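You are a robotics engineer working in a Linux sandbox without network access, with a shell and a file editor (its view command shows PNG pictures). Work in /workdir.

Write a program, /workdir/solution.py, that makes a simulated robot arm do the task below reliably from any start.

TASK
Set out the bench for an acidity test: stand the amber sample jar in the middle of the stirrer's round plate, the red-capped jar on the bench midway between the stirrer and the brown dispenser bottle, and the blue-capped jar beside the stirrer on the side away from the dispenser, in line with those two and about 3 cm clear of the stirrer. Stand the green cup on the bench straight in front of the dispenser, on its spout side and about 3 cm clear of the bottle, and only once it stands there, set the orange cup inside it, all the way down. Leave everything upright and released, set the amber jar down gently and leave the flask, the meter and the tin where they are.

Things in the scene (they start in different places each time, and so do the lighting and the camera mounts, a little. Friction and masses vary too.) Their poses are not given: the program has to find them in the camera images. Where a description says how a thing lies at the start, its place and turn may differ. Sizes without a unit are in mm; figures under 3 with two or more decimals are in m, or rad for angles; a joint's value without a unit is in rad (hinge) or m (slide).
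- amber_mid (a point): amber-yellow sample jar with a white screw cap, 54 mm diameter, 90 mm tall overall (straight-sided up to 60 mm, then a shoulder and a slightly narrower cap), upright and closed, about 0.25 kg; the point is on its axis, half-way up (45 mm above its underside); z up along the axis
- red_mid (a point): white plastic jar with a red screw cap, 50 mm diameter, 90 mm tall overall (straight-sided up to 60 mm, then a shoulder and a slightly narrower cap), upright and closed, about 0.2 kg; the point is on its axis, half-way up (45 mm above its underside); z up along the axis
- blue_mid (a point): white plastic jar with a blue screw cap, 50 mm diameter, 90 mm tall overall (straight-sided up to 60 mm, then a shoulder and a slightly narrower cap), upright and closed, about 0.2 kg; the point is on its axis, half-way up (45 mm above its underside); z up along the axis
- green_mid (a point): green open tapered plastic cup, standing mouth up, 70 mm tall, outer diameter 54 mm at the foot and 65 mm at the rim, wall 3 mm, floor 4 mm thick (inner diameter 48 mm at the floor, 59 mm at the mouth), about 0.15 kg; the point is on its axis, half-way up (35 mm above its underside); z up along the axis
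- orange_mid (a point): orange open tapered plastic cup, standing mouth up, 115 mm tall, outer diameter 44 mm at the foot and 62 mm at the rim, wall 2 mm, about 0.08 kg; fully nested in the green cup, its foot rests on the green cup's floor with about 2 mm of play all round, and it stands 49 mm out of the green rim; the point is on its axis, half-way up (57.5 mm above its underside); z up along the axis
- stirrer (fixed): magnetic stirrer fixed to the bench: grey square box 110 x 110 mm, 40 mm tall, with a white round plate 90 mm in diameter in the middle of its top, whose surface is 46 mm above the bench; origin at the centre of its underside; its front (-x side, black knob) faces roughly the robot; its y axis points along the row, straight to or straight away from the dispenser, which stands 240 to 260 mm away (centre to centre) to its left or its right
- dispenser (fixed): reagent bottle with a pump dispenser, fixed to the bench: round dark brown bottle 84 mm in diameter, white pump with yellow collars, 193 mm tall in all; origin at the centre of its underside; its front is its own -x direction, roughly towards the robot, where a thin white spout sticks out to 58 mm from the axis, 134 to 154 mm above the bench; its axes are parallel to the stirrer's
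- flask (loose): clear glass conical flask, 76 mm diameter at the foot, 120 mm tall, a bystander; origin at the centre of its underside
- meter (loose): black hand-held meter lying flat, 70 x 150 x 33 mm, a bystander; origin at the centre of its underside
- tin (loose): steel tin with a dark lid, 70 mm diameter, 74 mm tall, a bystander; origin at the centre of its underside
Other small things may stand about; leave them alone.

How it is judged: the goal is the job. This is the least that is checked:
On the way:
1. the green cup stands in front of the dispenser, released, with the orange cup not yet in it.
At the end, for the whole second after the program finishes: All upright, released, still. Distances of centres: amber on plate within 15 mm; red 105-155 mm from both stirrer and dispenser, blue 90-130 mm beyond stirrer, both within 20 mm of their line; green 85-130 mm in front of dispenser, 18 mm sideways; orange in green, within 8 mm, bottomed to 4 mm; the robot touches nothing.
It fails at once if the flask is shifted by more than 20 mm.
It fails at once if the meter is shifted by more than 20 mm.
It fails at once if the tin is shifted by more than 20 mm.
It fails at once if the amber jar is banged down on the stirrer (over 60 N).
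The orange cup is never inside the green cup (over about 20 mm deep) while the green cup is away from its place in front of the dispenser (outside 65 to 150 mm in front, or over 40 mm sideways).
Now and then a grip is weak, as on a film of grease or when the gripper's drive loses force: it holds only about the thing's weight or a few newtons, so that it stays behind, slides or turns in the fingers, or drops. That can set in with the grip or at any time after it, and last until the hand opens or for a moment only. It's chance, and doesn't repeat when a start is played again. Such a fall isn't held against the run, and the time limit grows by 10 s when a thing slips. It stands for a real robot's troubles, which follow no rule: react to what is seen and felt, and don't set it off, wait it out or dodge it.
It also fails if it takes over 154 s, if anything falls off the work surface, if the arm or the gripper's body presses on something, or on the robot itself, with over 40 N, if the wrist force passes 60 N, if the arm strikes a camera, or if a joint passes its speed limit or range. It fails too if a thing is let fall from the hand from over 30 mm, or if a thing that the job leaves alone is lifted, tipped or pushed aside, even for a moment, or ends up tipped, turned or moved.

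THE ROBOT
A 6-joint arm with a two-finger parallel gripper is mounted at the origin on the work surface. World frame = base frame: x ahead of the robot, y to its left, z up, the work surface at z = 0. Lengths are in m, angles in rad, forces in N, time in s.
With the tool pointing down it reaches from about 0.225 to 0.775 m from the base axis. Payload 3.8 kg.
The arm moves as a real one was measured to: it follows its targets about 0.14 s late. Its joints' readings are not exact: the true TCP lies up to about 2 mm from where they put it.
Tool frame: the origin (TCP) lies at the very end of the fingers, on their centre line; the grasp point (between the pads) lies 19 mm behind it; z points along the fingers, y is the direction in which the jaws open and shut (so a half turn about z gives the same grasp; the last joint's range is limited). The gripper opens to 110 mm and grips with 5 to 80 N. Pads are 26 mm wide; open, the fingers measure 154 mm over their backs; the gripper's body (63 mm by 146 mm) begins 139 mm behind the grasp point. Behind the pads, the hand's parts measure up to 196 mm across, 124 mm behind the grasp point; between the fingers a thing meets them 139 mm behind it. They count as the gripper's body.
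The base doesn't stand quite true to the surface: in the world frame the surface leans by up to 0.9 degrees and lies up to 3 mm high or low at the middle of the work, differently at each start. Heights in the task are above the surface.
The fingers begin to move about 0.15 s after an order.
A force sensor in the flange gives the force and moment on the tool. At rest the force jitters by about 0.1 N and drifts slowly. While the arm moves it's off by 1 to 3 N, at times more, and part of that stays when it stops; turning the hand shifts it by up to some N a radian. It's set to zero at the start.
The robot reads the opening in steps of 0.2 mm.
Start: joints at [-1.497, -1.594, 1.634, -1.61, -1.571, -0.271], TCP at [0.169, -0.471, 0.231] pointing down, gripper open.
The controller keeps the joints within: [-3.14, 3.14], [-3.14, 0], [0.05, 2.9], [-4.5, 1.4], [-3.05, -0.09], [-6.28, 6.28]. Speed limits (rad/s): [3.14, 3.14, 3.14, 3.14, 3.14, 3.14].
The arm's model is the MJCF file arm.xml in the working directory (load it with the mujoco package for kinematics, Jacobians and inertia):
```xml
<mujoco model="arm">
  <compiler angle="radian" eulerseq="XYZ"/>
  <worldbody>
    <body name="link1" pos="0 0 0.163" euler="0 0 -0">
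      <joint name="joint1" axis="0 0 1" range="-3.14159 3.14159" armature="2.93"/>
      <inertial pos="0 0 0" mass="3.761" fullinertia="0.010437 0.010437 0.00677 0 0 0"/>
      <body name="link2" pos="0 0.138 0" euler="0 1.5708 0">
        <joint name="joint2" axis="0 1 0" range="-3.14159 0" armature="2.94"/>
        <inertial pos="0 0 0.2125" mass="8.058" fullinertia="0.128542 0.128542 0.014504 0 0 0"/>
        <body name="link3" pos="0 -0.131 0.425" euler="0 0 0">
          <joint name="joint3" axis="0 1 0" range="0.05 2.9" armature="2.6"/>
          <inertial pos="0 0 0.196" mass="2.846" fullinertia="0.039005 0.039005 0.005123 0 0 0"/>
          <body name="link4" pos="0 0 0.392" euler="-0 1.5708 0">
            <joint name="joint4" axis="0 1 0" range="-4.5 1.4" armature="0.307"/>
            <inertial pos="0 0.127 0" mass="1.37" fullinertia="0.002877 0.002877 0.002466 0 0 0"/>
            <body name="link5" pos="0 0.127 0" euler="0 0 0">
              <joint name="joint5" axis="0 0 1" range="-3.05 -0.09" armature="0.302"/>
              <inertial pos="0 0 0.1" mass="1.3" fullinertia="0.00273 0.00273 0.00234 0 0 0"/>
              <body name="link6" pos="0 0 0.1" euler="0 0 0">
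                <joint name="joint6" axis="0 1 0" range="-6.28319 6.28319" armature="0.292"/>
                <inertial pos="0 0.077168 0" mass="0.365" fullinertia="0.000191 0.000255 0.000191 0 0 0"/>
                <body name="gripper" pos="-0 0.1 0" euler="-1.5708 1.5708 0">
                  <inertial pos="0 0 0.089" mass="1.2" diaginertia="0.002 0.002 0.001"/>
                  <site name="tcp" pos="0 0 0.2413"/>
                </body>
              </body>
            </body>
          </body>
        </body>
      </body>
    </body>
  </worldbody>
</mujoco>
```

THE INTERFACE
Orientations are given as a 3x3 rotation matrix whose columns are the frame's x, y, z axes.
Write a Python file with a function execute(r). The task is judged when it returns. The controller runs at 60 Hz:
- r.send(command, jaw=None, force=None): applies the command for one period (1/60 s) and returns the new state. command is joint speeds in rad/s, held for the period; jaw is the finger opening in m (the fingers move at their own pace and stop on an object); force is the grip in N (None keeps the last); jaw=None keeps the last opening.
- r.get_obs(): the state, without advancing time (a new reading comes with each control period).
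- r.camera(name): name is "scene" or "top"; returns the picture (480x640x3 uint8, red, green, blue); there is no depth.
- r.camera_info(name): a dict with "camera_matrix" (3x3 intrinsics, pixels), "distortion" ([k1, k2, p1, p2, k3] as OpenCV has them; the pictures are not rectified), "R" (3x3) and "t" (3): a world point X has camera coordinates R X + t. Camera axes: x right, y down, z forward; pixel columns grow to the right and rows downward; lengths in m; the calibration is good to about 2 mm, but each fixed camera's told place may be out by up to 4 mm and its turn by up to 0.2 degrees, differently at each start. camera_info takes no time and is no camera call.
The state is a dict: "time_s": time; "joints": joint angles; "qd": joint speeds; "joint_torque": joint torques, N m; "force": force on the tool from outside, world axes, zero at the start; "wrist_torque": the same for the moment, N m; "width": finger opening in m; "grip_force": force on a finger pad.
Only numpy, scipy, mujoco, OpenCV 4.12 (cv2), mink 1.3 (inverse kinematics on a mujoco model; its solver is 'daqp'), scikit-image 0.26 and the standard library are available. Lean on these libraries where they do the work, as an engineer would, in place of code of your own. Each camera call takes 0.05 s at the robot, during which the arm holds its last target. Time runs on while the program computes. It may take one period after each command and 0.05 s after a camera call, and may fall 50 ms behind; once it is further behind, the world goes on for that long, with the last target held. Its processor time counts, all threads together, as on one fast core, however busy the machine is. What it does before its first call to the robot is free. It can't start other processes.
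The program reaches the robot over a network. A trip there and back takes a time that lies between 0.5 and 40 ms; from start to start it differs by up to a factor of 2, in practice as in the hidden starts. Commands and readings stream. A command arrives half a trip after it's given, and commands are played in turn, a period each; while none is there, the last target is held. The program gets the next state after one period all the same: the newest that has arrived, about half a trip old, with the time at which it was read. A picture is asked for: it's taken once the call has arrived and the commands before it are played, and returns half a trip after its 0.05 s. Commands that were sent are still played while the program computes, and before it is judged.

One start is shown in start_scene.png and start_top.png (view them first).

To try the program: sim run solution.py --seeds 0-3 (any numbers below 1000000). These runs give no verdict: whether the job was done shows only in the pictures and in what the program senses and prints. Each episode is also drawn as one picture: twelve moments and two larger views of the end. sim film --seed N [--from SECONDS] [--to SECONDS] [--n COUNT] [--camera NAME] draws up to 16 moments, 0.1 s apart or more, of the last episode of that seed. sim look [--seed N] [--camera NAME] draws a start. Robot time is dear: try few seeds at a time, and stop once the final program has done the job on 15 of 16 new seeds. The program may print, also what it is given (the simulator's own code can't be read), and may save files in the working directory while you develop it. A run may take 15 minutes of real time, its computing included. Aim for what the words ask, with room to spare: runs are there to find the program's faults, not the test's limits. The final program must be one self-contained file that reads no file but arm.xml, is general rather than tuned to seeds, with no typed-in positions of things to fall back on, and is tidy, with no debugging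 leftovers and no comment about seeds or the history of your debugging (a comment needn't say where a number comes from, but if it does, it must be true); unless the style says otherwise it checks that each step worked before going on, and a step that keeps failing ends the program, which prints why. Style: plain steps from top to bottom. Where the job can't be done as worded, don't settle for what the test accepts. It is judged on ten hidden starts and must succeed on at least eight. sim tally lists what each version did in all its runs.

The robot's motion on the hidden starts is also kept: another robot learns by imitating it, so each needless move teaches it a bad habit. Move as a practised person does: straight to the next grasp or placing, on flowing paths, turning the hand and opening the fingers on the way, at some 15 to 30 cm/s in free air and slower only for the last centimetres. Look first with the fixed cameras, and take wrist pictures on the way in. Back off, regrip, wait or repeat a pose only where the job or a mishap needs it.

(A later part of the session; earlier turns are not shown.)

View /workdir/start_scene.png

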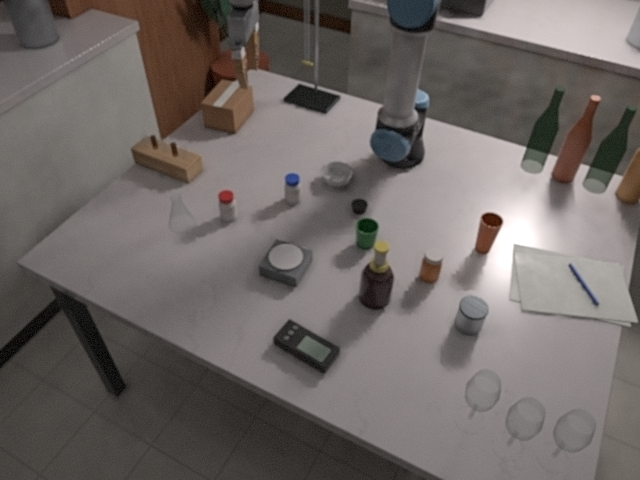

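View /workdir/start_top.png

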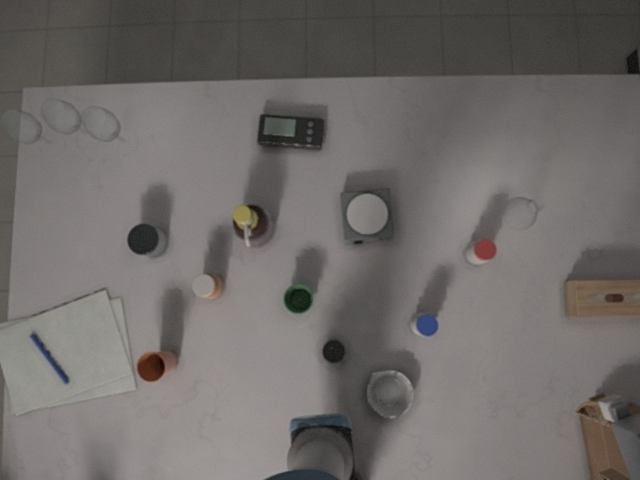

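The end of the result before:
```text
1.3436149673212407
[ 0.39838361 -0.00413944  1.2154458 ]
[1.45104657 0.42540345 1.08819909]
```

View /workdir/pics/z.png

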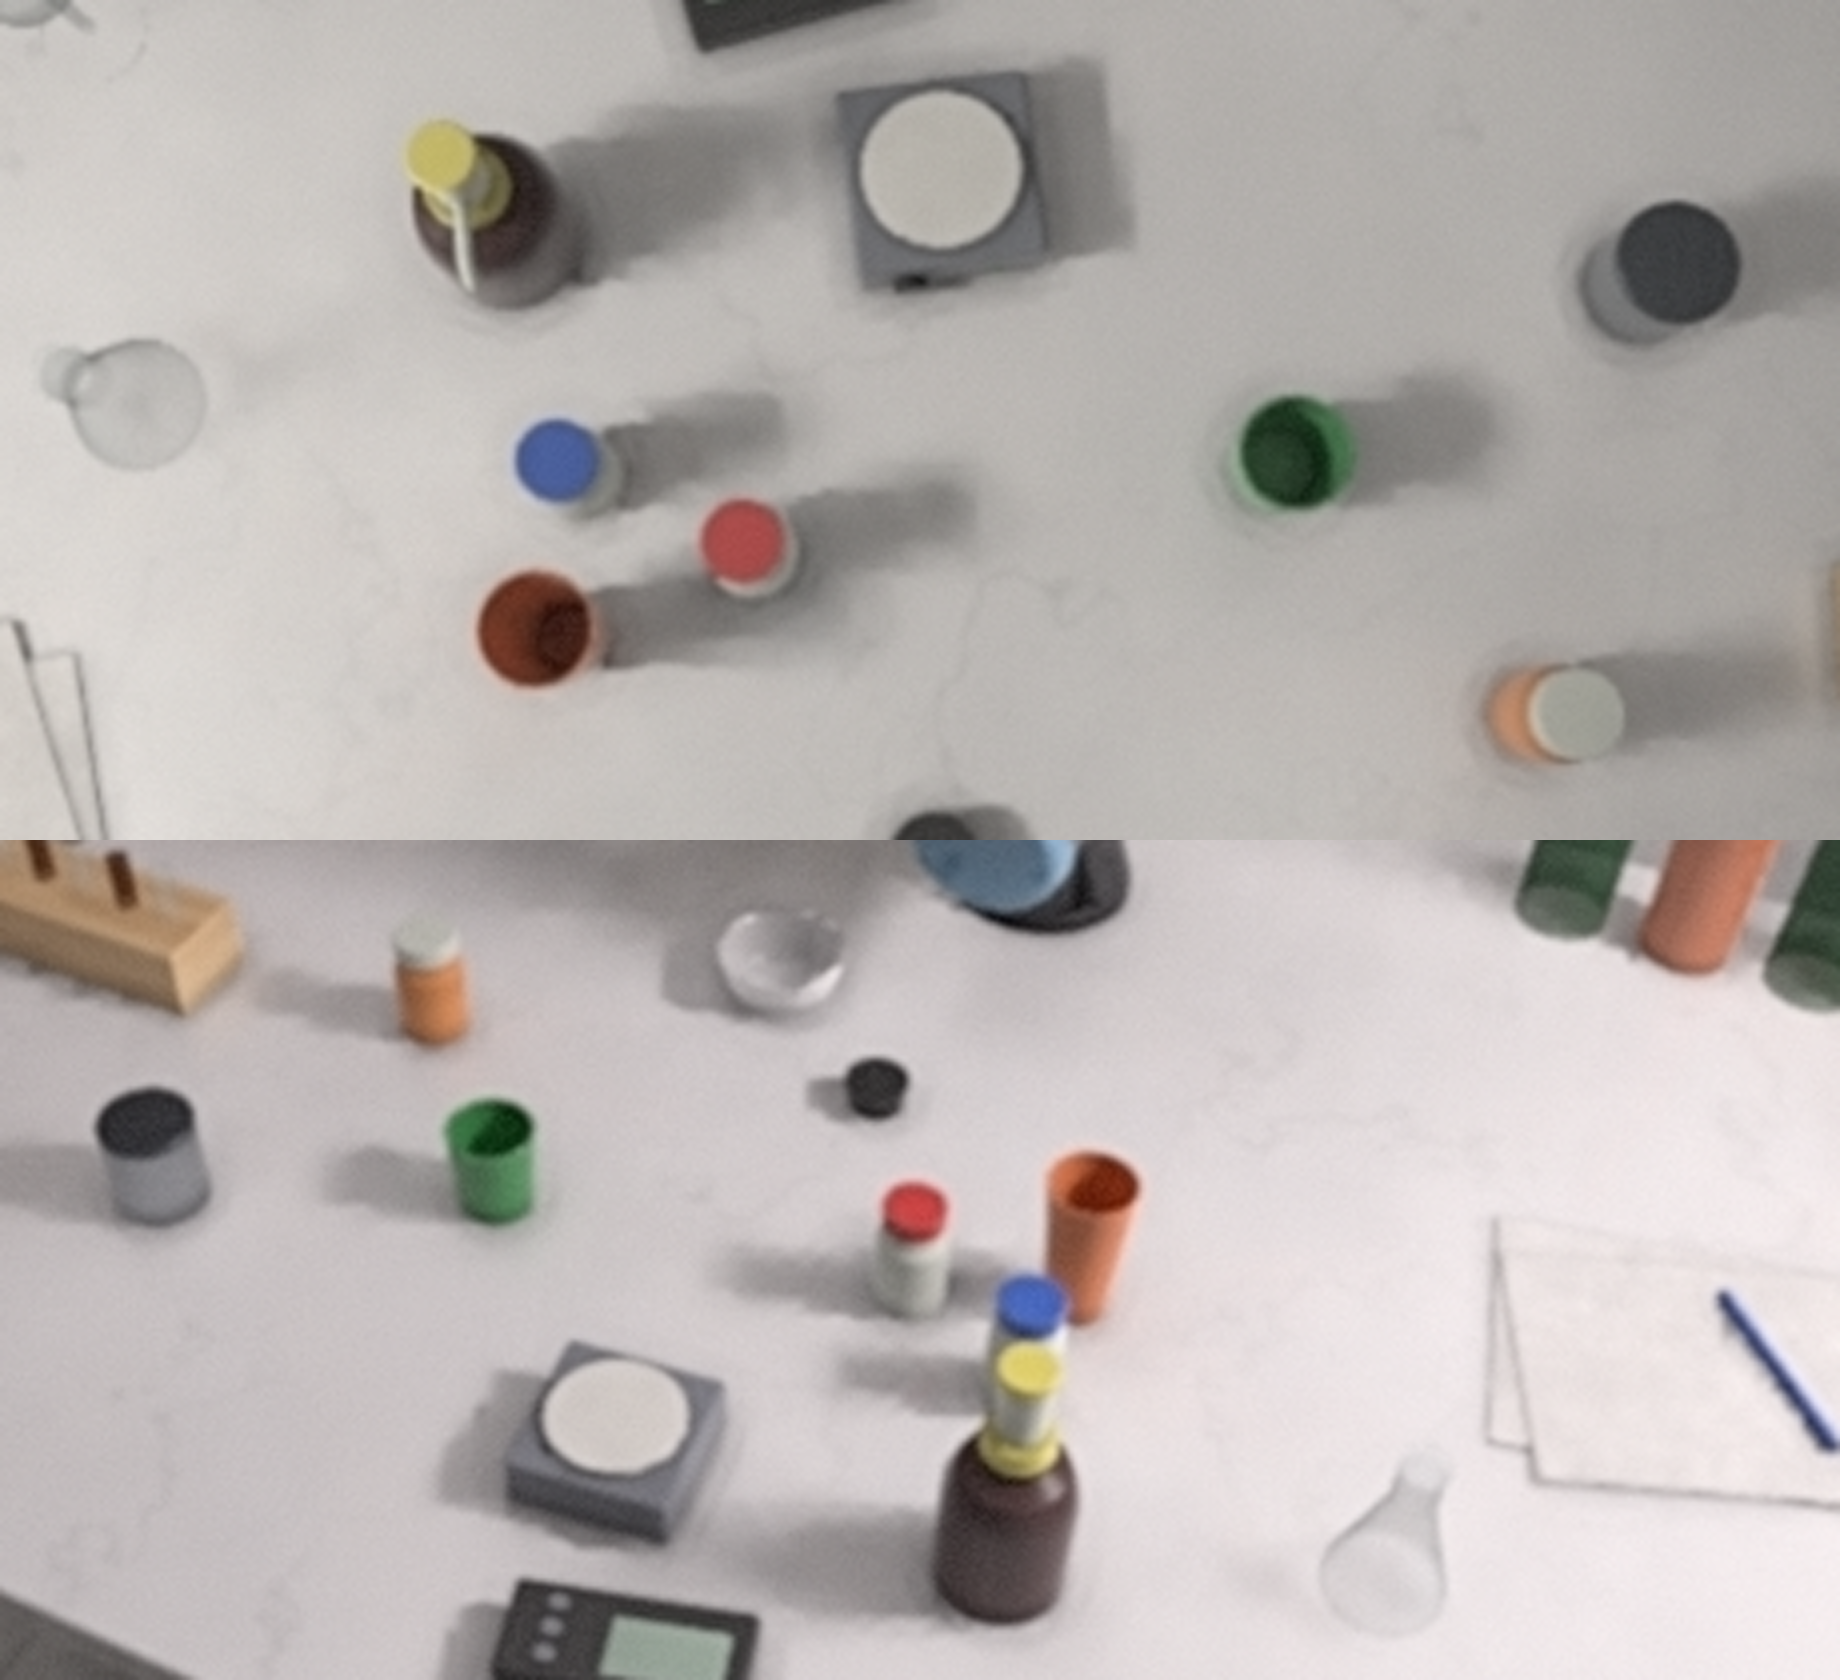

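```bash
cd /workdir; cat > e1.py <<'E'
import pickle,cv2,numpy as np
# hue pictures relative to bench
rows=[]
for s in (0,6,7,8,10,19,20,15):
    d=pickle.load(open(f'data/{s}.pkl','rb'));row=[]
    for c,(x0,x1,y0,y1) in (('top',(80,580,140,400)),('scene',(90,590,100,360))):
        im=d[c][0].astype(np.float32)
        w=np.median(im[150:380,150:500].reshape(-1,3),0)
        im=cv2.GaussianBlur(im/w,(0,0),0.8)
        h=cv2.cvtColor(im,cv2.COLOR_RGB2HSV)
        o=np.dstack([(h[...,0]*3%360)/2,np.full(h.shape[:2],255),np.clip(h[...,1]*2.5,0,1)*255]).astype(np.uint8)
        row.append(cv2.cvtColor(o,cv2.COLOR_HSV2BGR)[y0:y1,x0:x1])
    rows.append(np.hstack(row))
cv2.imwrite('pics/z.png',np.hstack([np.vstack(rows[:4]),np.vstack(rows[4:])]))
# side-on rectified views
d=pickle.load(open('data/9.pkl','rb'))
b=np.mean(d['scene'],0)
cv2.imwrite('pics/z2.png',cv2.resize(np.clip(b[140:350,170:500]*1.3,0,255).astype(np.uint8)[...,::-1],None,fx=5,fy=5,interpolation=cv2.INTER_CUBIC))
E
python e1.py
```

View /workdir/pics/z.png

View /workdir/pics/z2.png

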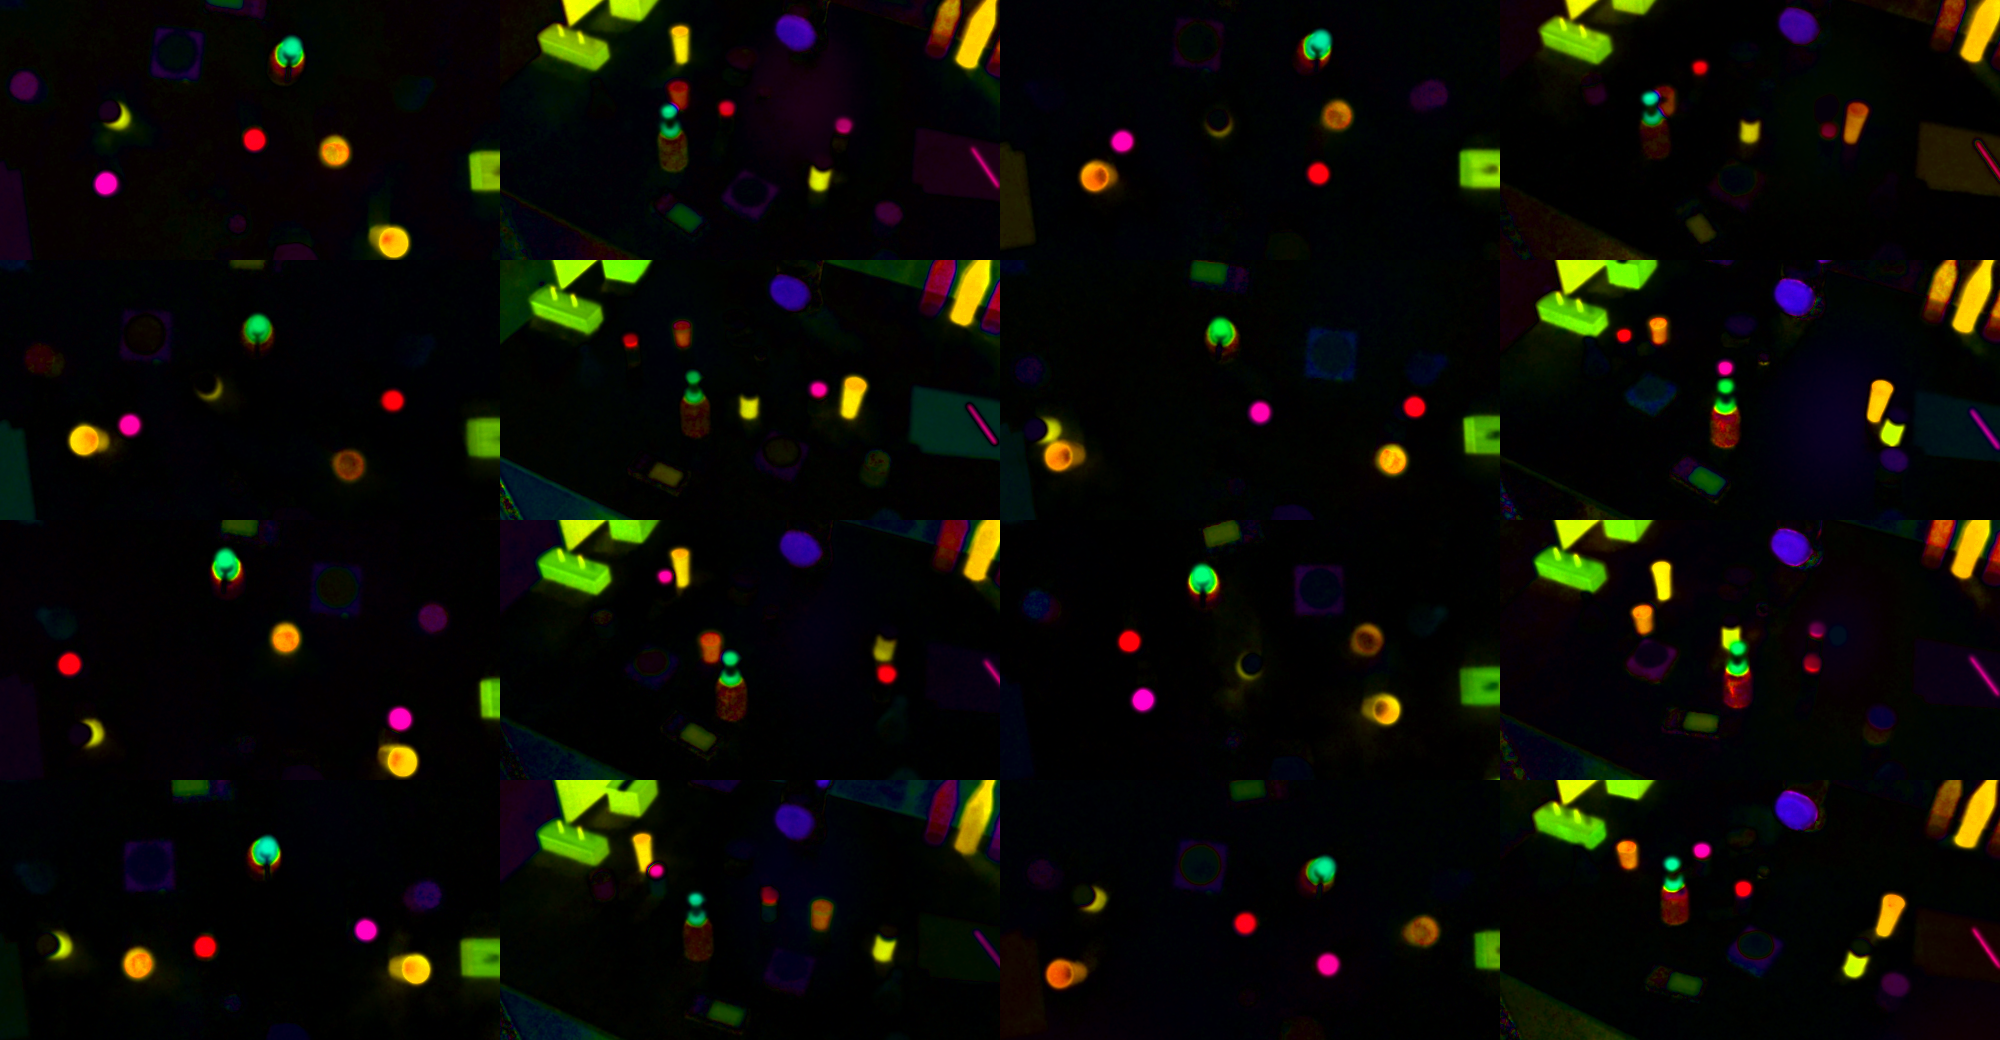

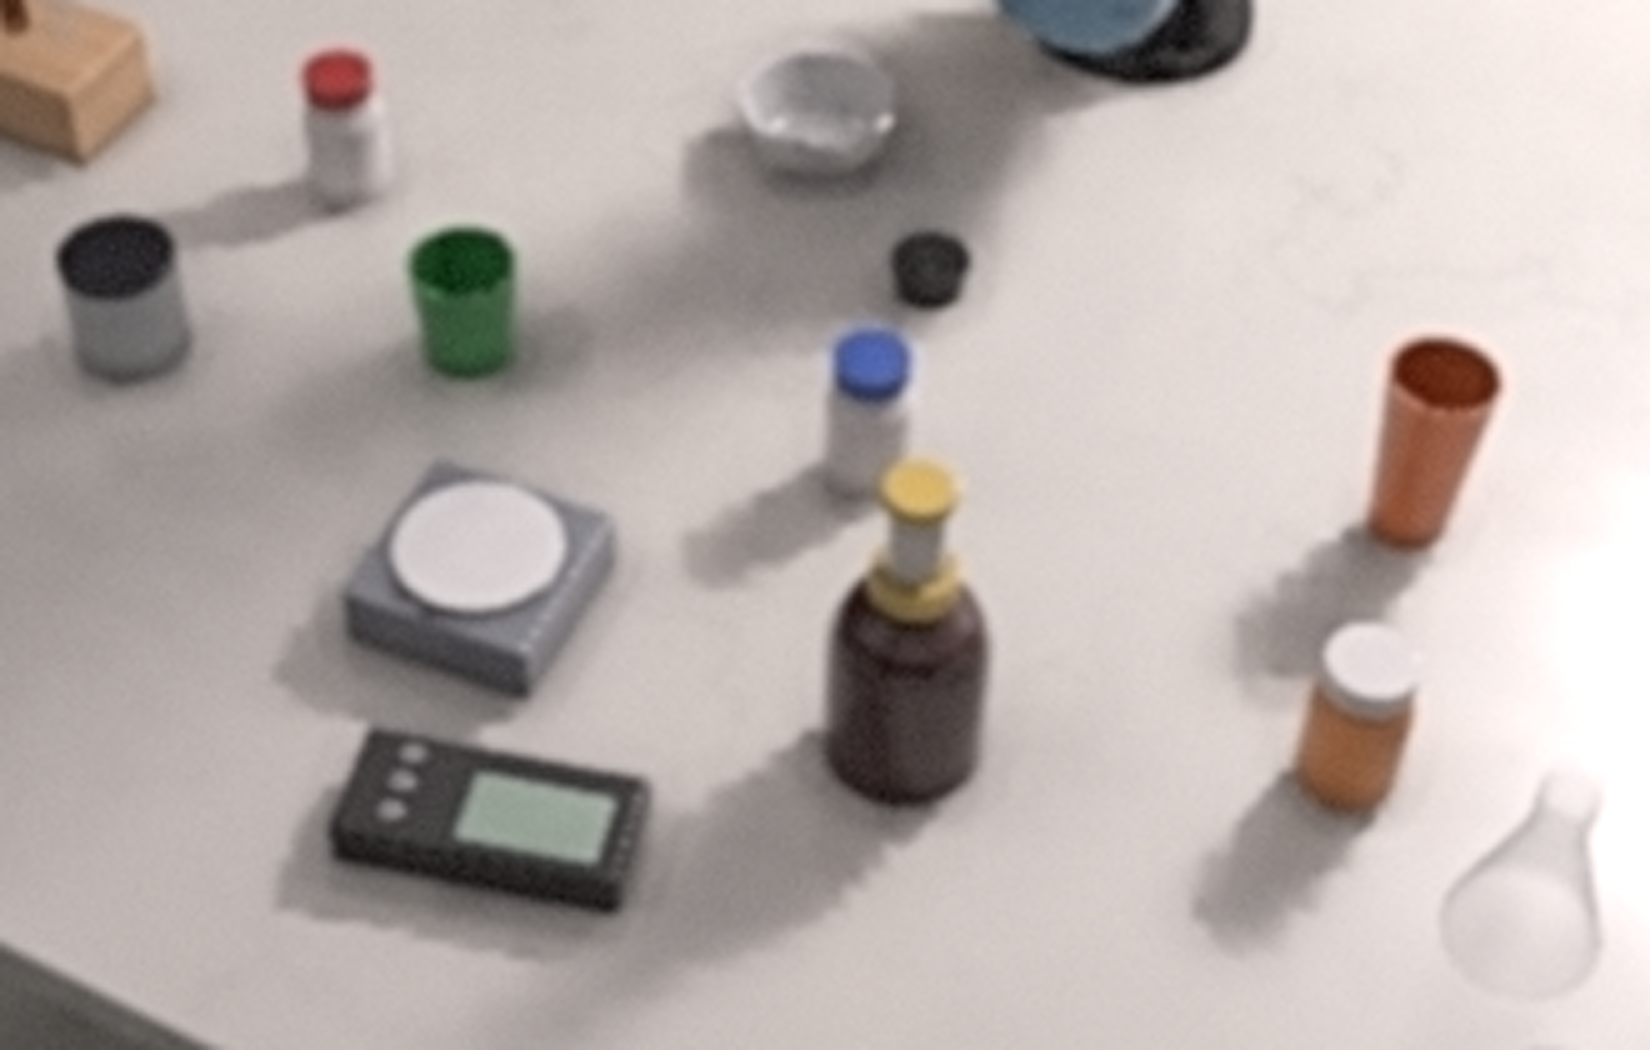

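```bash
cd /workdir; cat > p_vision.py <<'E'
from dataclasses import dataclass

import cv2
import mink
import mujoco
import numpy as np
from scipy.interpolate import BSpline
from scipy.optimize import least_squares
from scipy.spatial.transform import Rotation
from skimage.feature import peak_local_max

cv2.setNumThreads(1)
UP = np.array([0.0, 0.0, 1.0])


class Failure(Exception):
    """A step could not be done; the message says why."""


def unit(v):
    return v / np.maximum(np.linalg.norm(v, axis=-1, keepdims=True), 1e-9)


# ------------------------------------------------------------------ the things

@dataclass
class Thing:
    """A body of revolution, and where it is believed to be."""
    name: str
    profile: list              # (height, radius) from the foot up, given in mm
    rings: tuple               # profile points that show as circles, clearest first
    hue: tuple = None          # (hue, spread) in degrees ...
    band: tuple = None         # ... of the part between these heights, in mm
    tips: float = None         # height of the finger tips above its foot when gripped
    foot: np.ndarray = None    # centre of the underside
    axis: np.ndarray = None

    def __post_init__(self):
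        self.z, self.r = np.array(self.profile).T / 1000
        self.height, self.radius = self.z[-1], self.r.max()
        self.axis = UP

    def radius_at(self, z):
        return np.interp(z, self.z, self.r, left=0, right=0)


def make_things():
    jar = [(0, 25), (60, 25), (74, 20), (75, 22.5), (90, 22.5)]
    things = [
        Thing("red", jar, (4, 3, 0), (357, 8), (76, 90), 0.030),
        Thing("blue", jar, (4, 3, 0), (226, 14), (76, 90), 0.030),
        Thing("green", [(0, 27), (70, 32.5)], (1, 0), (130, 22), (0, 70), 0.026),
        Thing("orange", [(0, 22), (115, 31)], (1, 0), (15, 7), (0, 115), 0.074),
        Thing("dispenser", [(0, 42), (88, 42), (118, 21), (135, 21), (136, 14), (184, 14),
                            (185, 18), (193, 18)], (7, 0), (50, 14), (185, 193)),
        Thing("amber", [(0, 27), (60, 27), (74, 22), (75, 24.5), (90, 24.5)], (4, 3, 0),
              (23, 8), (0, 60), 0.030),
        Thing("stirrer", [(45, 45), (46, 45)], (1,)),
        Thing("tin", [(0, 35), (74, 35)], (1, 0)),
        Thing("flask", [(0, 38), (8, 38), (92, 14), (120, 14)], (0, 3)),
    ]
    return {t.name: t for t in things}


# ---------------------------------------------------------------------- seeing

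def edge_field(image, sigma=0.7):
    """Colour structure tensor (xx, xy, yy) of a float picture."""
    image = cv2.GaussianBlur(image, (0, 0), sigma)
    gx = cv2.Sobel(image, cv2.CV_32F, 1, 0, scale=1 / 8)
    gy = cv2.Sobel(image, cv2.CV_32F, 0, 1, scale=1 / 8)
    mean = np.full((1, 3), 1 / 3, np.float32)
    return cv2.merge([cv2.transform(p, mean) for p in (gx * gx, gx * gy, gy * gy)])


def sample(image, pixels):
    """Bilinear samples at an (n, m, 2) array of pixels."""
    return cv2.remap(image, pixels.astype(np.float32), None, cv2.INTER_LINEAR)


def across(axis):
    """Two unit vectors at right angles to the axis and to each other."""
    u = unit(np.cross(axis, [0.6, 0.48, 0.64]))
    return u, np.cross(axis, u)


class Camera:
    """A fixed camera and its latest picture, rectified and balanced on the bench."""
    GRID = 0.0025                              # cell of a plan view
    CORNER = np.array([0.0, -0.70])            # a plan view covers the arm's reach
    CELLS = (560, 340)

    def __init__(self, name, info):
        self.name = name
        self.K, self.R, self.t = (np.array(info[k], float) for k in ("camera_matrix", "R", "t"))
        self.maps = cv2.initUndistortRectifyMap(self.K, np.array(info["distortion"], float), None,
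                                                self.K, (640, 480), cv2.CV_32FC1)
        self.white = None

    @property
    def eye(self):
        return -self.R.T @ self.t

    def project(self, points):
        p = points @ (self.K @ self.R).T + self.K @ self.t
        return p[..., :2] / p[..., 2:]

    def develop(self, picture):
        image = cv2.remap(picture.astype(np.float32), *self.maps, cv2.INTER_LINEAR,
                          borderMode=cv2.BORDER_REPLICATE)
        if self.white is None:
            self.white = np.median(image[140:380:4, 160:500:4].reshape(-1, 3), axis=0)
        self.image = cv2.transform(image, np.diag(1 / self.white))
        self.edges = edge_field(self.image)

    def plan(self, z):
        """The picture laid on the level plane at height z: rows along x, columns along y."""
        plane = np.array([[0, self.GRID, self.CORNER[0]], [self.GRID, 0, self.CORNER[1]], [0, 0, z]])
        warp = self.K @ (self.R @ plane + np.outer(self.t, UP))
        return cv2.warpPerspective(self.image, warp, self.CELLS, borderMode=cv2.BORDER_REPLICATE,
                                   flags=cv2.INTER_LINEAR | cv2.WARP_INVERSE_MAP)

    def visible(self, thing, foot, axis, points):
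        """Which points are not hidden by the thing itself."""
        steps = np.arange(0.005, 0.16, 0.005)[:, None, None]
        rays = points + steps * unit(self.eye - points) - foot
        z = rays @ axis
        r = np.linalg.norm(rays - z[..., None] * axis, axis=-1)
        return ~(r < thing.radius_at(z) - 0.0004).any(axis=0)

    def outline(self, thing, foot, axis):
        """Points on the thing's visible circles and sides, with their tangents."""
        u, v = across(axis)
        points, tangents = [], []
        for k, i in enumerate(thing.rings):
            a = np.linspace(0, 2 * np.pi, 20 if k else 40, endpoint=False)[:, None]
            points.append(foot + thing.z[i] * axis + thing.r[i] * (np.cos(a) * u + np.sin(a) * v))
            tangents.append(np.cos(a) * v - np.sin(a) * u)
        sight = self.eye - foot
        flat = sight - (sight @ axis) * axis
        for z0, z1, r0, r1 in zip(thing.z, thing.z[1:], thing.r, thing.r[1:]):
            slope = (r1 - r0) / (z1 - z0)
            cos = (r0 + slope * (sight @ axis - z0)) / max(np.linalg.norm(flat), 1e-6)
            if abs(cos) > 0.8 or z1 - z0 < 0.012:
                continue
            n = int((z1 - z0) * np.linalg.norm(flat) / np.linalg.norm(sight) / 0.004)
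            z = np.linspace(z0, z1, n + 2)[1:-1, None]
            for side in (-1, 1):
                out = cos * unit(flat) + side * np.sqrt(1 - cos ** 2) * np.cross(axis, unit(flat))
                points.append(foot + z * axis + (r0 + slope * (z - z0)) * out)
                tangents.append(np.tile(axis + slope * out, (n, 1)))
        points, tangents = np.vstack(points), np.vstack(tangents)
        keep = self.visible(thing, foot, axis, points)
        return points[keep], tangents[keep]

    def match(self, thing, foot, axis, shifts):
        """For each shift of the thing: the share of its outline that lies on edges, and their strength."""
        points, tangents = self.outline(thing, foot, axis)
        tx, ty = unit(self.project(points + 0.001 * tangents) - self.project(points)).T
        xx, xy, yy = np.moveaxis(sample(self.edges, self.project(points + shifts[:, None])), -1, 0)
        normal = np.maximum(xx * ty ** 2 - 2 * xy * tx * ty + yy * tx ** 2, 0)
        share = (2 * normal - xx - yy) / (xx + yy + 0.012 ** 2)
        return share.mean(axis=1), np.sqrt(normal).mean(axis=1)

    def colour(self, thing, foot, axis):
        """Share of the thing's coloured part that shows its colour."""
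        if thing.hue is None:
            return 0.0
        u, v = across(axis)
        a = np.linspace(0, 2 * np.pi, 16, endpoint=False)[:, None]
        circle = np.cos(a) * u + np.sin(a) * v
        low, high = np.array(thing.band) / 1000
        points = [foot + z * axis + thing.radius_at(z) * circle for z in np.linspace(low, high, 6)[1:-1]]
        if high > thing.height - 0.001:
            points += [foot + high * axis + k * thing.r[-1] * circle for k in (0.3, 0.5, 0.7)]
        points = np.vstack(points)
        points = points[self.visible(thing, foot, axis, points)]
        return hue_match(sample(self.image, self.project(points)[None]), thing.hue).mean()

    def pinpoint(self, thing, foot, axis, span=0.010):
        """Slide the outline over the bench to its best fit: the foot there, and the share on edges."""
        for step, n in ((0.002, round(span / 0.002)), (0.0004, 4)):
            shifts = level_grid(step, n)
            share, strength = self.match(thing, foot, axis, shifts)
            best = np.argmax(strength * (np.maximum(share, 0) if step > 0.001 else 1))
            foot = foot + shifts[best]
        return foot, share[best]


def level_grid(step, n):
    return np.mgrid[-n:n + 1, -n:n + 1, 0:1].reshape(3, -1).T * step


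def hue_match(image, hue):
    h, s, _ = cv2.split(cv2.cvtColor(image, cv2.COLOR_RGB2HSV))
    off = ((h - hue[0] + 180) % 360 - 180) / hue[1]
    return np.exp(-0.5 * off ** 2) * np.clip((s - 0.06) / 0.15, 0, 1)


def circle_candidates(top, thing, bench_z, count=8):
    """Places where the view from above shows the thing's clearest circle."""
    z, radius = thing.z[thing.rings[0]], thing.r[thing.rings[0]] / top.GRID
    plan = top.plan(bench_z + z)
    xx, xy, yy = cv2.split(edge_field(plan))
    total = xx + yy + 0.010 ** 2
    n = int(radius) + 4
    row, col = np.mgrid[-n:n + 1, -n:n + 1]
    distance, angle = np.hypot(row, col), np.arctan2(row, col)
    ring = np.exp(-0.5 * ((distance - radius) / 0.7) ** 2)
    ring /= ring.sum()
    score = (cv2.filter2D((xx - yy) / total, -1, ring * np.cos(2 * angle))
             + cv2.filter2D(2 * xy / total, -1, ring * np.sin(2 * angle)))
    if thing.hue:
        score += 0.6 * cv2.blur(hue_match(plan, thing.hue), (2 * n, 2 * n))
    peaks = peak_local_max(score, min_distance=6, threshold_abs=0.25, num_peaks=3 * count)
    return [np.append(top.CORNER + top.GRID * p, bench_z) for p in peaks]


def find_standing(cameras, thing, bench_z, allowed):
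    """Best upright fit of the thing at an allowed place: (score, its foot by each camera)."""
    top, scene = cameras
    fits = [(0.0, None)]
    for foot in [f for f in circle_candidates(top, thing, bench_z) if allowed(f)][:6]:
        by_top, share_top = top.pinpoint(thing, foot, UP, 0.004)
        by_scene, share_scene = scene.pinpoint(thing, by_top, UP, 0.014)
        colour = top.colour(thing, by_top, UP) + scene.colour(thing, by_scene, UP)
        fits.append((share_top + share_scene + colour, (by_top, by_scene), share_top, share_scene, colour))
    fits.sort(key=lambda f:-f[0])
    return fits
E
cat > e2.py <<'E'
from p_vision import *
import pickle,time
out={};tiles=[]
for s in range(40):
    d=pickle.load(open(f'data/{s}.pkl','rb'))
    t0=time.process_time()
    cams=[Camera(c,d[c+'_info']) for c in ('top','scene')]
    for c in cams:c.develop(np.mean(d[c.name][:2],0))
    T=make_things();found=[];line=f'{s:2d} ';out[s]={}
    for t in T.values():
        def ok(f):
            if t.name=='stirrer' and not .22<np.linalg.norm(f-T['dispenser'].foot)<.28: return False
            return .2<np.hypot(*f[:2])<.85 and all(np.linalg.norm(f-o.foot)>o.radius+t.radius for o in found)
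        F=find_standing(cams,t,0,ok)
        t.foot=F[0][1][0];found.append(t);out[s][t.name]=F[0][1]
        line+='%s %.1f/%.1f/%.1f(%.1f) '%(t.name[:2],*F[0][2:],F[0][0]-F[1][0])
    print(line,'%.2f'%(time.process_time()-t0))
pickle.dump(out,open('out.pkl','wb'))
for n in T:
    a=np.array([out[s][n] for s in out]);e=(a[:,1]-a[:,0])*1e3
    m=np.array([np.median([out[s][k][1]-out[s][k][0] for k in T],0) for s in out])*1e3
    print(n,a[:,0].min(0).round(2)[:2],a[:,0].max(0).round(2)[:2],'|y|',abs(a[:,0,1]).min().round(2),e.mean(0).round(1)[:2],e.std(0).round(1)[:2],(e-m).mean(0).round(1)[:2],(e-m).std(0).round(1)[:2])
E
python e2.py
```

```text
 0 re 0.9/0.8/1.8(1.8) bl 0.9/0.8/1.7(1.9) gr 0.8/0.8/1.5(1.6) or 0.8/0.9/1.8(2.1) di 0.7/0.7/1.8(2.3) am 0.8/0.6/1.4(0.5) st 1.0/0.8/0.0(1.8) ti 0.9/0.9/0.0(0.6) fl 0.5/0.6/0.0(0.4)  3.04
 1 re 0.8/0.7/1.7(1.8) bl 0.8/0.6/1.8(1.9) gr 0.9/0.9/1.8(1.9) or 0.9/0.7/1.8(2.2) di 0.7/0.7/1.8(2.4) am 0.8/0.5/1.8(1.6) st 1.0/1.0/0.0(1.4) ti 1.0/0.9/0.0(1.0) fl 0.7/0.7/0.0(0.6)  2.29
 2 re 0.9/0.7/1.6(1.7) bl 0.9/0.6/1.9(1.9) gr 0.7/0.8/1.6(1.5) or 0.8/0.9/1.6(1.9) di 0.7/0.7/1.9(2.2) am 0.8/0.7/1.7(2.0) st 1.0/0.9/0.0(0.4) ti 0.9/0.9/0.0(0.9) fl 0.5/0.7/0.0(0.4)  2.39
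 3 re 0.8/0.7/1.6(1.5) bl 0.8/0.8/1.6(1.8) gr 0.8/0.8/1.6(1.7) or 0.8/0.9/1.8(2.2) di 0.7/0.6/1.7(1.8) am 0.7/0.7/1.3(1.0) st 1.0/0.9/0.0(1.4) ti 0.8/0.8/0.0(0.9) fl 0.6/0.7/0.0(0.5)  2.38
 4 re 0.8/0.6/1.8(1.7) bl 0.7/0.7/1.7(1.7) gr 0.8/0.9/1.4(1.5) or 0.8/0.8/1.2(1.4) di 0.6/0.7/1.7(2.1) am 0.4/0.1/1.7(0.0) st 1.0/1.0/0.0(1.2) ti 0.9/0.7/0.0(0.6) fl 0.5/0.6/0.0(0.3)  2.02
 5 re 0.8/0.7/1.8(1.8) bl 0.8/0.5/1.9(1.7) gr 0.8/0.8/1.8(1.8) or 0.8/0.8/1.8(2.5) di 0.6/0.7/1.9(1.9) am 0.8/0.7/1.6(1.8) st 1.0/1.0/0.0(0.9) ti 1.0/0.9/0.0(1.1) fl 0.6/0.7/0.0(0.4)  2.22
 6 re 0.7/0.8/1.5(1.4) bl 0.9/0.8/1.7(1.8) gr 0.8/0.9/1.0(1.1) or 0.8/0.9/1.8(2.3) di 0.8/0.7/1.6(2.1) am 0.7/0.8/1.0(0.4) st 1.0/1.0/0.0(1.6) ti 0.9/0.9/0.0(0.9) fl 0.7/0.7/0.0(0.6)  2.38
 7 re 0.9/0.8/1.8(1.9) bl 0.8/0.7/1.8(1.7) gr 0.9/0.8/1.7(1.8) or 0.7/0.8/1.7(2.2) di 0.7/0.7/1.8(2.3) am 0.7/0.4/1.2(0.7) st 1.0/0.9/0.0(1.9) ti 0.9/0.9/0.0(0.7) fl 0.5/0.5/0.0(0.4)  2.03
 8 re 0.9/0.6/1.4(1.4) bl 0.9/0.7/1.6(1.7) gr 0.8/0.9/1.6(1.7) or 0.8/0.8/1.8(1.1) di 0.7/0.8/1.7(2.2) am 0.7/0.5/1.6(1.0) st 1.0/0.9/0.0(1.0) ti 0.9/0.8/0.0(0.8) fl 0.4/0.5/0.0(0.3)  1.56
 9 re 0.9/0.6/1.8(1.8) bl 0.9/0.6/1.9(2.0) gr 0.8/0.8/1.7(1.8) or 0.7/0.9/1.8(2.4) di 0.6/0.7/1.7(2.2) am 0.7/0.6/1.5(0.8) st 1.0/1.0/0.0(1.1) ti 1.0/0.9/0.0(1.2) fl 0.5/0.7/0.0(0.5)  1.93
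10 re 0.8/0.7/1.7(1.4) bl 0.8/0.8/1.2(1.4) gr 0.8/0.6/1.1(0.9) or 0.8/0.8/1.3(1.6) di 0.7/0.7/1.8(2.3) am 0.8/0.6/1.0(0.3) st 1.0/1.0/0.0(1.3) ti 0.9/0.9/0.0(0.6) fl 0.5/0.7/0.0(0.5)  2.13
11 re 0.8/0.7/1.6(1.5) bl 0.8/0.8/1.9(2.1) gr 0.7/0.8/1.6(1.6) or 0.8/0.9/1.7(1.3) di 0.7/0.7/1.6(2.0) am 0.7/0.4/1.7(1.1) st 1.0/1.0/0.0(1.6) ti 0.9/0.9/0.0(0.9) fl 0.6/0.7/0.0(0.5)  1.81
12 re 0.9/0.6/1.6(1.6) bl 0.7/0.7/1.8(1.6) gr 0.8/0.7/1.8(1.7) or 0.8/0.8/1.8(2.2) di 0.7/0.7/1.8(2.3) am 0.9/0.7/1.9(1.9) st 1.0/0.9/0.0(0.9) ti 0.9/0.9/0.0(1.0) fl 0.5/0.3/0.0(0.1)  1.62
13 re 0.8/0.6/1.8(1.7) bl 0.9/0.7/1.9(2.2) gr 0.7/0.9/1.5(1.5) or 0.8/0.9/1.7(2.3) di 0.7/0.7/1.9(2.5) am 0.8/0.5/1.3(0.9) st 1.0/1.0/0.0(0.8) ti 0.9/0.9/0.0(0.9) fl 0.5/0.2/0.0(0.0)  1.60
14 re 0.9/0.6/1.8(1.7) bl 0.8/0.7/1.7(1.7) gr 0.7/0.8/1.3(1.3) or 0.8/0.9/1.7(2.4) di 0.7/0.8/1.9(2.2) am 0.9/0.6/1.1(1.2) st 1.0/1.0/0.0(1.6) ti 0.9/0.9/0.0(1.0) fl 0.5/0.7/0.0(0.4)  1.59
15 re 0.8/0.7/1.8(1.6) bl 0.8/0.6/1.9(1.9) gr 0.9/0.9/1.6(1.9) or 0.8/0.9/1.5(2.2) di 0.8/0.7/1.9(2.5) am 0.6/0.7/1.5(1.1) st 1.0/1.0/0.0(0.9) ti 0.8/0.9/0.0(1.1) fl 0.5/0.3/0.0(0.1)  1.61
16 re 0.9/0.7/1.8(1.9) bl 0.8/0.6/1.9(2.2) gr 0.8/0.8/1.6(1.6) or 0.9/0.9/1.8(2.5) di 0.6/0.7/1.9(2.2) am 0.4/0.1/0.9(0.0) st 1.0/1.0/0.0(1.4) ti 0.9/0.9/0.0(1.0) fl 0.5/0.3/0.0(0.2)  1.67
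17 re 0.8/0.7/1.6(1.4) bl 0.9/0.8/1.4(1.8) gr 0.7/0.7/1.4(1.2) or 0.8/0.7/1.6(1.9) di 0.7/0.7/1.8(2.2) am 0.8/0.3/1.1(0.7) st 1.0/1.0/0.0(1.0) ti 0.9/0.9/0.0(0.8) fl 0.5/0.2/0.0(0.3)  1.63
18 re 0.8/0.6/1.5(1.5) bl 0.8/0.6/1.9(2.0) gr 0.8/0.4/1.2(0.8) or 0.8/0.8/1.8(2.6) di 0.6/0.7/1.8(2.1) am 0.7/0.6/1.7(1.8) st 1.0/0.9/0.0(0.9) ti 0.9/0.9/0.0(1.1) fl 0.2/0.4/0.0(0.0)  1.50
19 re 0.8/0.7/1.6(1.5) bl 0.9/0.7/1.7(1.9) gr 0.7/0.9/1.5(1.6) or 0.8/0.9/1.7(0.8) di 0.7/0.6/1.7(2.0) am 0.7/0.4/1.6(1.1) st 1.0/0.9/0.0(1.9) ti 0.8/0.8/0.0(0.6) fl 0.4/0.5/0.0(0.1)  1.88
20 re 0.8/0.7/1.6(1.6) bl 0.8/0.8/1.4(1.7) gr 0.7/0.8/1.3(1.2) or 0.8/0.9/1.5(2.1) di 0.7/0.7/1.9(2.3) am 0.7/0.5/1.0(0.7) st 1.0/0.9/0.0(1.9) ti 0.9/0.9/0.0(0.8) fl 0.5/0.5/0.0(0.3)  1.90
21 re 0.8/0.8/1.8(1.8) bl 0.8/0.8/1.5(1.7) gr 0.8/0.8/1.2(1.2) or 0.9/0.9/1.7(1.3) di 0.8/0.8/1.9(2.5) am 0.9/0.6/1.4(1.2) st 1.0/1.0/0.0(1.4) ti 0.9/0.9/0.0(0.6) fl 0.5/0.3/0.0(0.3)  2.09
22 re 0.9/0.7/1.7(1.9) bl 0.8/0.6/1.3(1.6) gr 0.8/0.9/1.7(1.9) or 0.7/0.9/1.7(2.0) di 0.8/0.8/1.9(2.4) am 0.7/0.5/1.1(1.1) st 1.0/0.9/0.0(1.9) ti 0.9/0.7/0.0(0.5) fl 0.3/0.5/0.0(0.0)  1.90
23 re 0.8/0.7/1.5(1.4) bl 0.8/0.8/1.6(1.8) gr 1.0/0.8/1.6(1.8) or 0.8/0.8/1.5(1.9) di 0.7/0.7/1.9(2.3) am 0.9/0.1/1.2(0.9) st 1.0/1.0/0.0(2.0) ti 0.9/0.9/0.0(0.7) fl 0.4/0.5/0.0(0.1)  1.86
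24 re 0.8/0.8/1.6(1.5) bl 0.8/0.8/1.5(1.6) gr 0.8/0.9/1.6(1.6) or 0.7/0.9/1.7(2.1) di 0.6/0.8/1.4(1.9) am 0.7/0.7/1.4(1.0) st 1.0/0.9/0.0(1.4) ti 0.9/0.9/0.0(0.7) fl 0.5/0.5/0.0(0.4)  2.29
25 re 0.8/0.8/1.7(1.7) bl 0.8/0.7/1.7(1.7) gr 0.8/0.8/1.4(1.5) or 0.8/0.9/1.7(2.4) di 0.7/0.7/1.8(2.4) am 0.8/0.7/1.6(1.2) st 1.0/1.0/0.0(0.9) ti 0.9/0.9/0.0(0.9) fl 0.5/0.3/0.0(0.2)  2.48
26 re 0.8/0.8/1.8(1.8) bl 0.8/0.6/1.7(1.8) gr 0.8/0.8/1.5(1.5) or 0.8/0.9/1.7(1.4) di 0.8/0.7/1.8(2.3) am 0.8/0.5/1.2(0.6) st 1.0/1.0/0.0(1.5) ti 0.9/0.9/0.0(0.9) fl 0.6/0.7/0.0(0.5)  2.31
27 re 0.8/0.8/1.8(1.8) bl 0.9/0.7/1.6(1.8) gr 0.8/0.8/1.7(1.7) or 0.8/0.8/1.8(2.3) di 0.6/0.8/1.8(2.1) am 0.7/0.4/1.7(0.6) st 1.0/0.9/0.0(1.8) ti 0.9/0.9/0.0(0.7) fl 0.6/0.3/0.0(0.3)  2.10
28 re 0.8/0.7/1.7(1.6) bl 0.9/0.7/1.8(1.9) gr 0.9/0.8/1.3(1.4) or 0.8/0.8/1.7(2.4) di 0.6/0.8/1.7(1.8) am 0.8/0.5/1.6(1.7) st 1.0/1.0/0.0(1.0) ti 0.9/0.9/0.0(0.8) fl 0.3/0.6/0.0(0.2)  2.12
29 re 0.9/0.7/1.8(1.6) bl 0.9/0.8/1.7(1.9) gr 0.8/0.4/1.3(0.9) or 0.8/0.8/1.6(2.1) di 0.7/0.7/1.8(2.3) am 0.7/0.5/1.3(0.6) st 1.0/1.0/0.0(1.9) ti 0.9/0.9/0.0(0.7) fl 0.5/0.7/0.0(0.4)  2.48
30 re 0.8/0.6/1.9(1.8) bl 0.7/0.7/1.7(1.7) gr 0.8/0.8/1.5(1.5) or 0.8/0.7/1.7(2.0) di 0.6/0.7/1.8(2.2) am 0.7/0.6/1.6(1.3) st 1.0/1.0/0.0(2.0) ti 0.9/0.9/0.0(1.1) fl 0.6/0.7/0.0(0.5)  1.81
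31 re 0.8/0.6/1.7(1.2) bl 0.8/0.6/1.8(1.8) gr 0.7/0.8/1.2(1.3) or 0.8/0.8/1.0(1.5) di 0.7/0.7/1.7(2.2) am 0.6/0.6/0.8(0.9) st 1.0/1.0/0.0(1.0) ti 0.9/0.9/0.0(0.8) fl 0.5/0.6/0.0(0.2)  1.80
32 re 0.8/0.7/1.8(1.7) bl 0.8/0.8/1.5(1.7) gr 0.9/0.8/1.7(1.9) or 0.9/0.8/1.7(2.0) di 0.8/0.8/2.0(2.1) am 0.6/0.6/1.3(1.3) st 1.0/1.0/0.0(2.0) ti 0.9/0.9/0.0(0.6) fl 0.6/0.7/0.0(0.5)  2.59
33 re 0.9/0.8/1.6(1.7) bl 0.8/0.8/1.6(1.7) gr 0.8/0.8/1.4(1.7) or 0.8/0.9/1.7(2.3) di 0.8/0.8/1.8(2.4) am 0.9/0.6/0.9(1.0) st 1.0/1.0/0.0(2.0) ti 0.9/0.9/0.0(0.7) fl 0.5/0.2/0.0(0.2)  2.36
34 re 0.8/0.8/1.7(1.6) bl 0.9/0.7/1.2(1.5) gr 0.8/0.9/1.2(1.3) or 0.8/0.8/1.4(2.0) di 0.5/0.7/1.7(1.8) am 0.6/0.5/1.2(0.8) st 1.0/1.0/0.0(1.2) ti 0.9/0.9/0.0(0.7) fl 0.5/0.3/0.0(0.2)  2.23
35 re 0.8/0.7/1.5(1.4) bl 0.8/0.7/1.7(1.9) gr 0.9/0.9/1.3(1.6) or 0.8/0.7/1.5(1.7) di 0.7/0.8/1.8(2.3) am 0.6/0.6/1.4(1.3) st 1.0/1.0/0.0(1.1) ti 0.9/0.9/0.0(0.7) fl 0.5/0.5/0.0(0.3)  2.64
36 re 0.8/0.8/1.2(1.3) bl 0.8/0.7/1.7(1.7) gr 0.9/0.8/1.8(1.9) or 0.8/0.9/1.7(1.0) di 0.8/0.7/1.8(2.3) am 0.7/0.7/1.4(1.5) st 1.0/1.0/0.0(1.9) ti 0.9/0.9/0.0(0.7) fl 0.4/0.4/0.0(0.1)  2.51
37 re 0.8/0.7/1.8(1.9) bl 0.7/0.6/1.1(1.3) gr 0.9/0.7/1.0(1.1) or 0.8/0.9/1.6(2.2) di 0.7/0.8/1.8(2.1) am 0.3/0.2/1.5(0.7) st 1.0/0.9/0.0(0.9) ti 0.9/0.9/0.0(0.9) fl 0.7/0.5/0.0(0.5)  2.26
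38 re 0.7/0.7/1.4(1.3) bl 0.8/0.8/1.7(2.0) gr 0.7/0.9/1.5(1.7) or 0.8/0.8/1.6(2.0) di 0.8/0.7/1.8(2.1) am 0.6/0.4/1.5(1.4) st 1.0/0.9/0.0(1.3) ti 0.8/0.8/0.0(0.6) fl 0.5/0.3/0.0(0.2)  2.23
39 re 0.8/0.7/1.7(1.7) bl 0.9/0.7/1.8(1.8) gr 0.9/0.8/1.4(1.5) or 0.8/0.8/1.7(2.3) di 0.6/0.8/1.6(2.0) am 0.8/0.7/1.1(1.0) st 1.0/1.0/0.0(1.5) ti 0.9/0.9/0.0(0.6) fl 0.5/0.7/0.0(0.4)  2.28
red [ 0.29 -0.4 ] [0.54 0.42] |y| 0.0 [1.4 1.3] [5.7 5.1] [0.5 0.4] [3.2 1.7]
blue [ 0.3  -0.41] [0.55 0.38] |y| 0.01 [1.2 1.4] [6.  4.1] [0.4 0.5] [2.2 1.3]
green [ 0.3  -0.39] [0.56 0.37] |y| 0.03 [-0.2  0.6] [5.9 4.6] [-1.1 -0.2] [3.  1.9]
orange [ 0.28 -0.4 ] [0.44 0.4 ] |y| 0.16 [-0.6  0.9] [6.  4.5] [-1.5  0.1] [2.9 2. ]
dispenser [ 0.49 -0.23] [0.7  0.23] |y| 0.02 [ 1.8 -0.3] [4.9 4.4] [ 0.9 -1.1] [2.3 1.8]
amber [ 0.14 -0.64] [0.56 0.41] |y| 0.03 [0.5 0.2] [6.2 5. ] [-0.4 -0.6] [3.8 2.9]
stirrer [ 0.52 -0.22] [0.7  0.21] |y| 0.01 [0.9 0.8] [4.9 4.1] [0. 0.] [1.7 0.9]
tin [ 0.55 -0.46] [0.63 0.45] |y| 0.37 [3.2 2. ] [6.6 4.9] [2.3 1.2] [3.9 2.2]
flask [ 0.3  -0.45] [0.69 0.46] |y| 0.0 [ 0.1 -1.6] [7.1 6. ] [-0.8 -2.4] [5.1 5.3]
```

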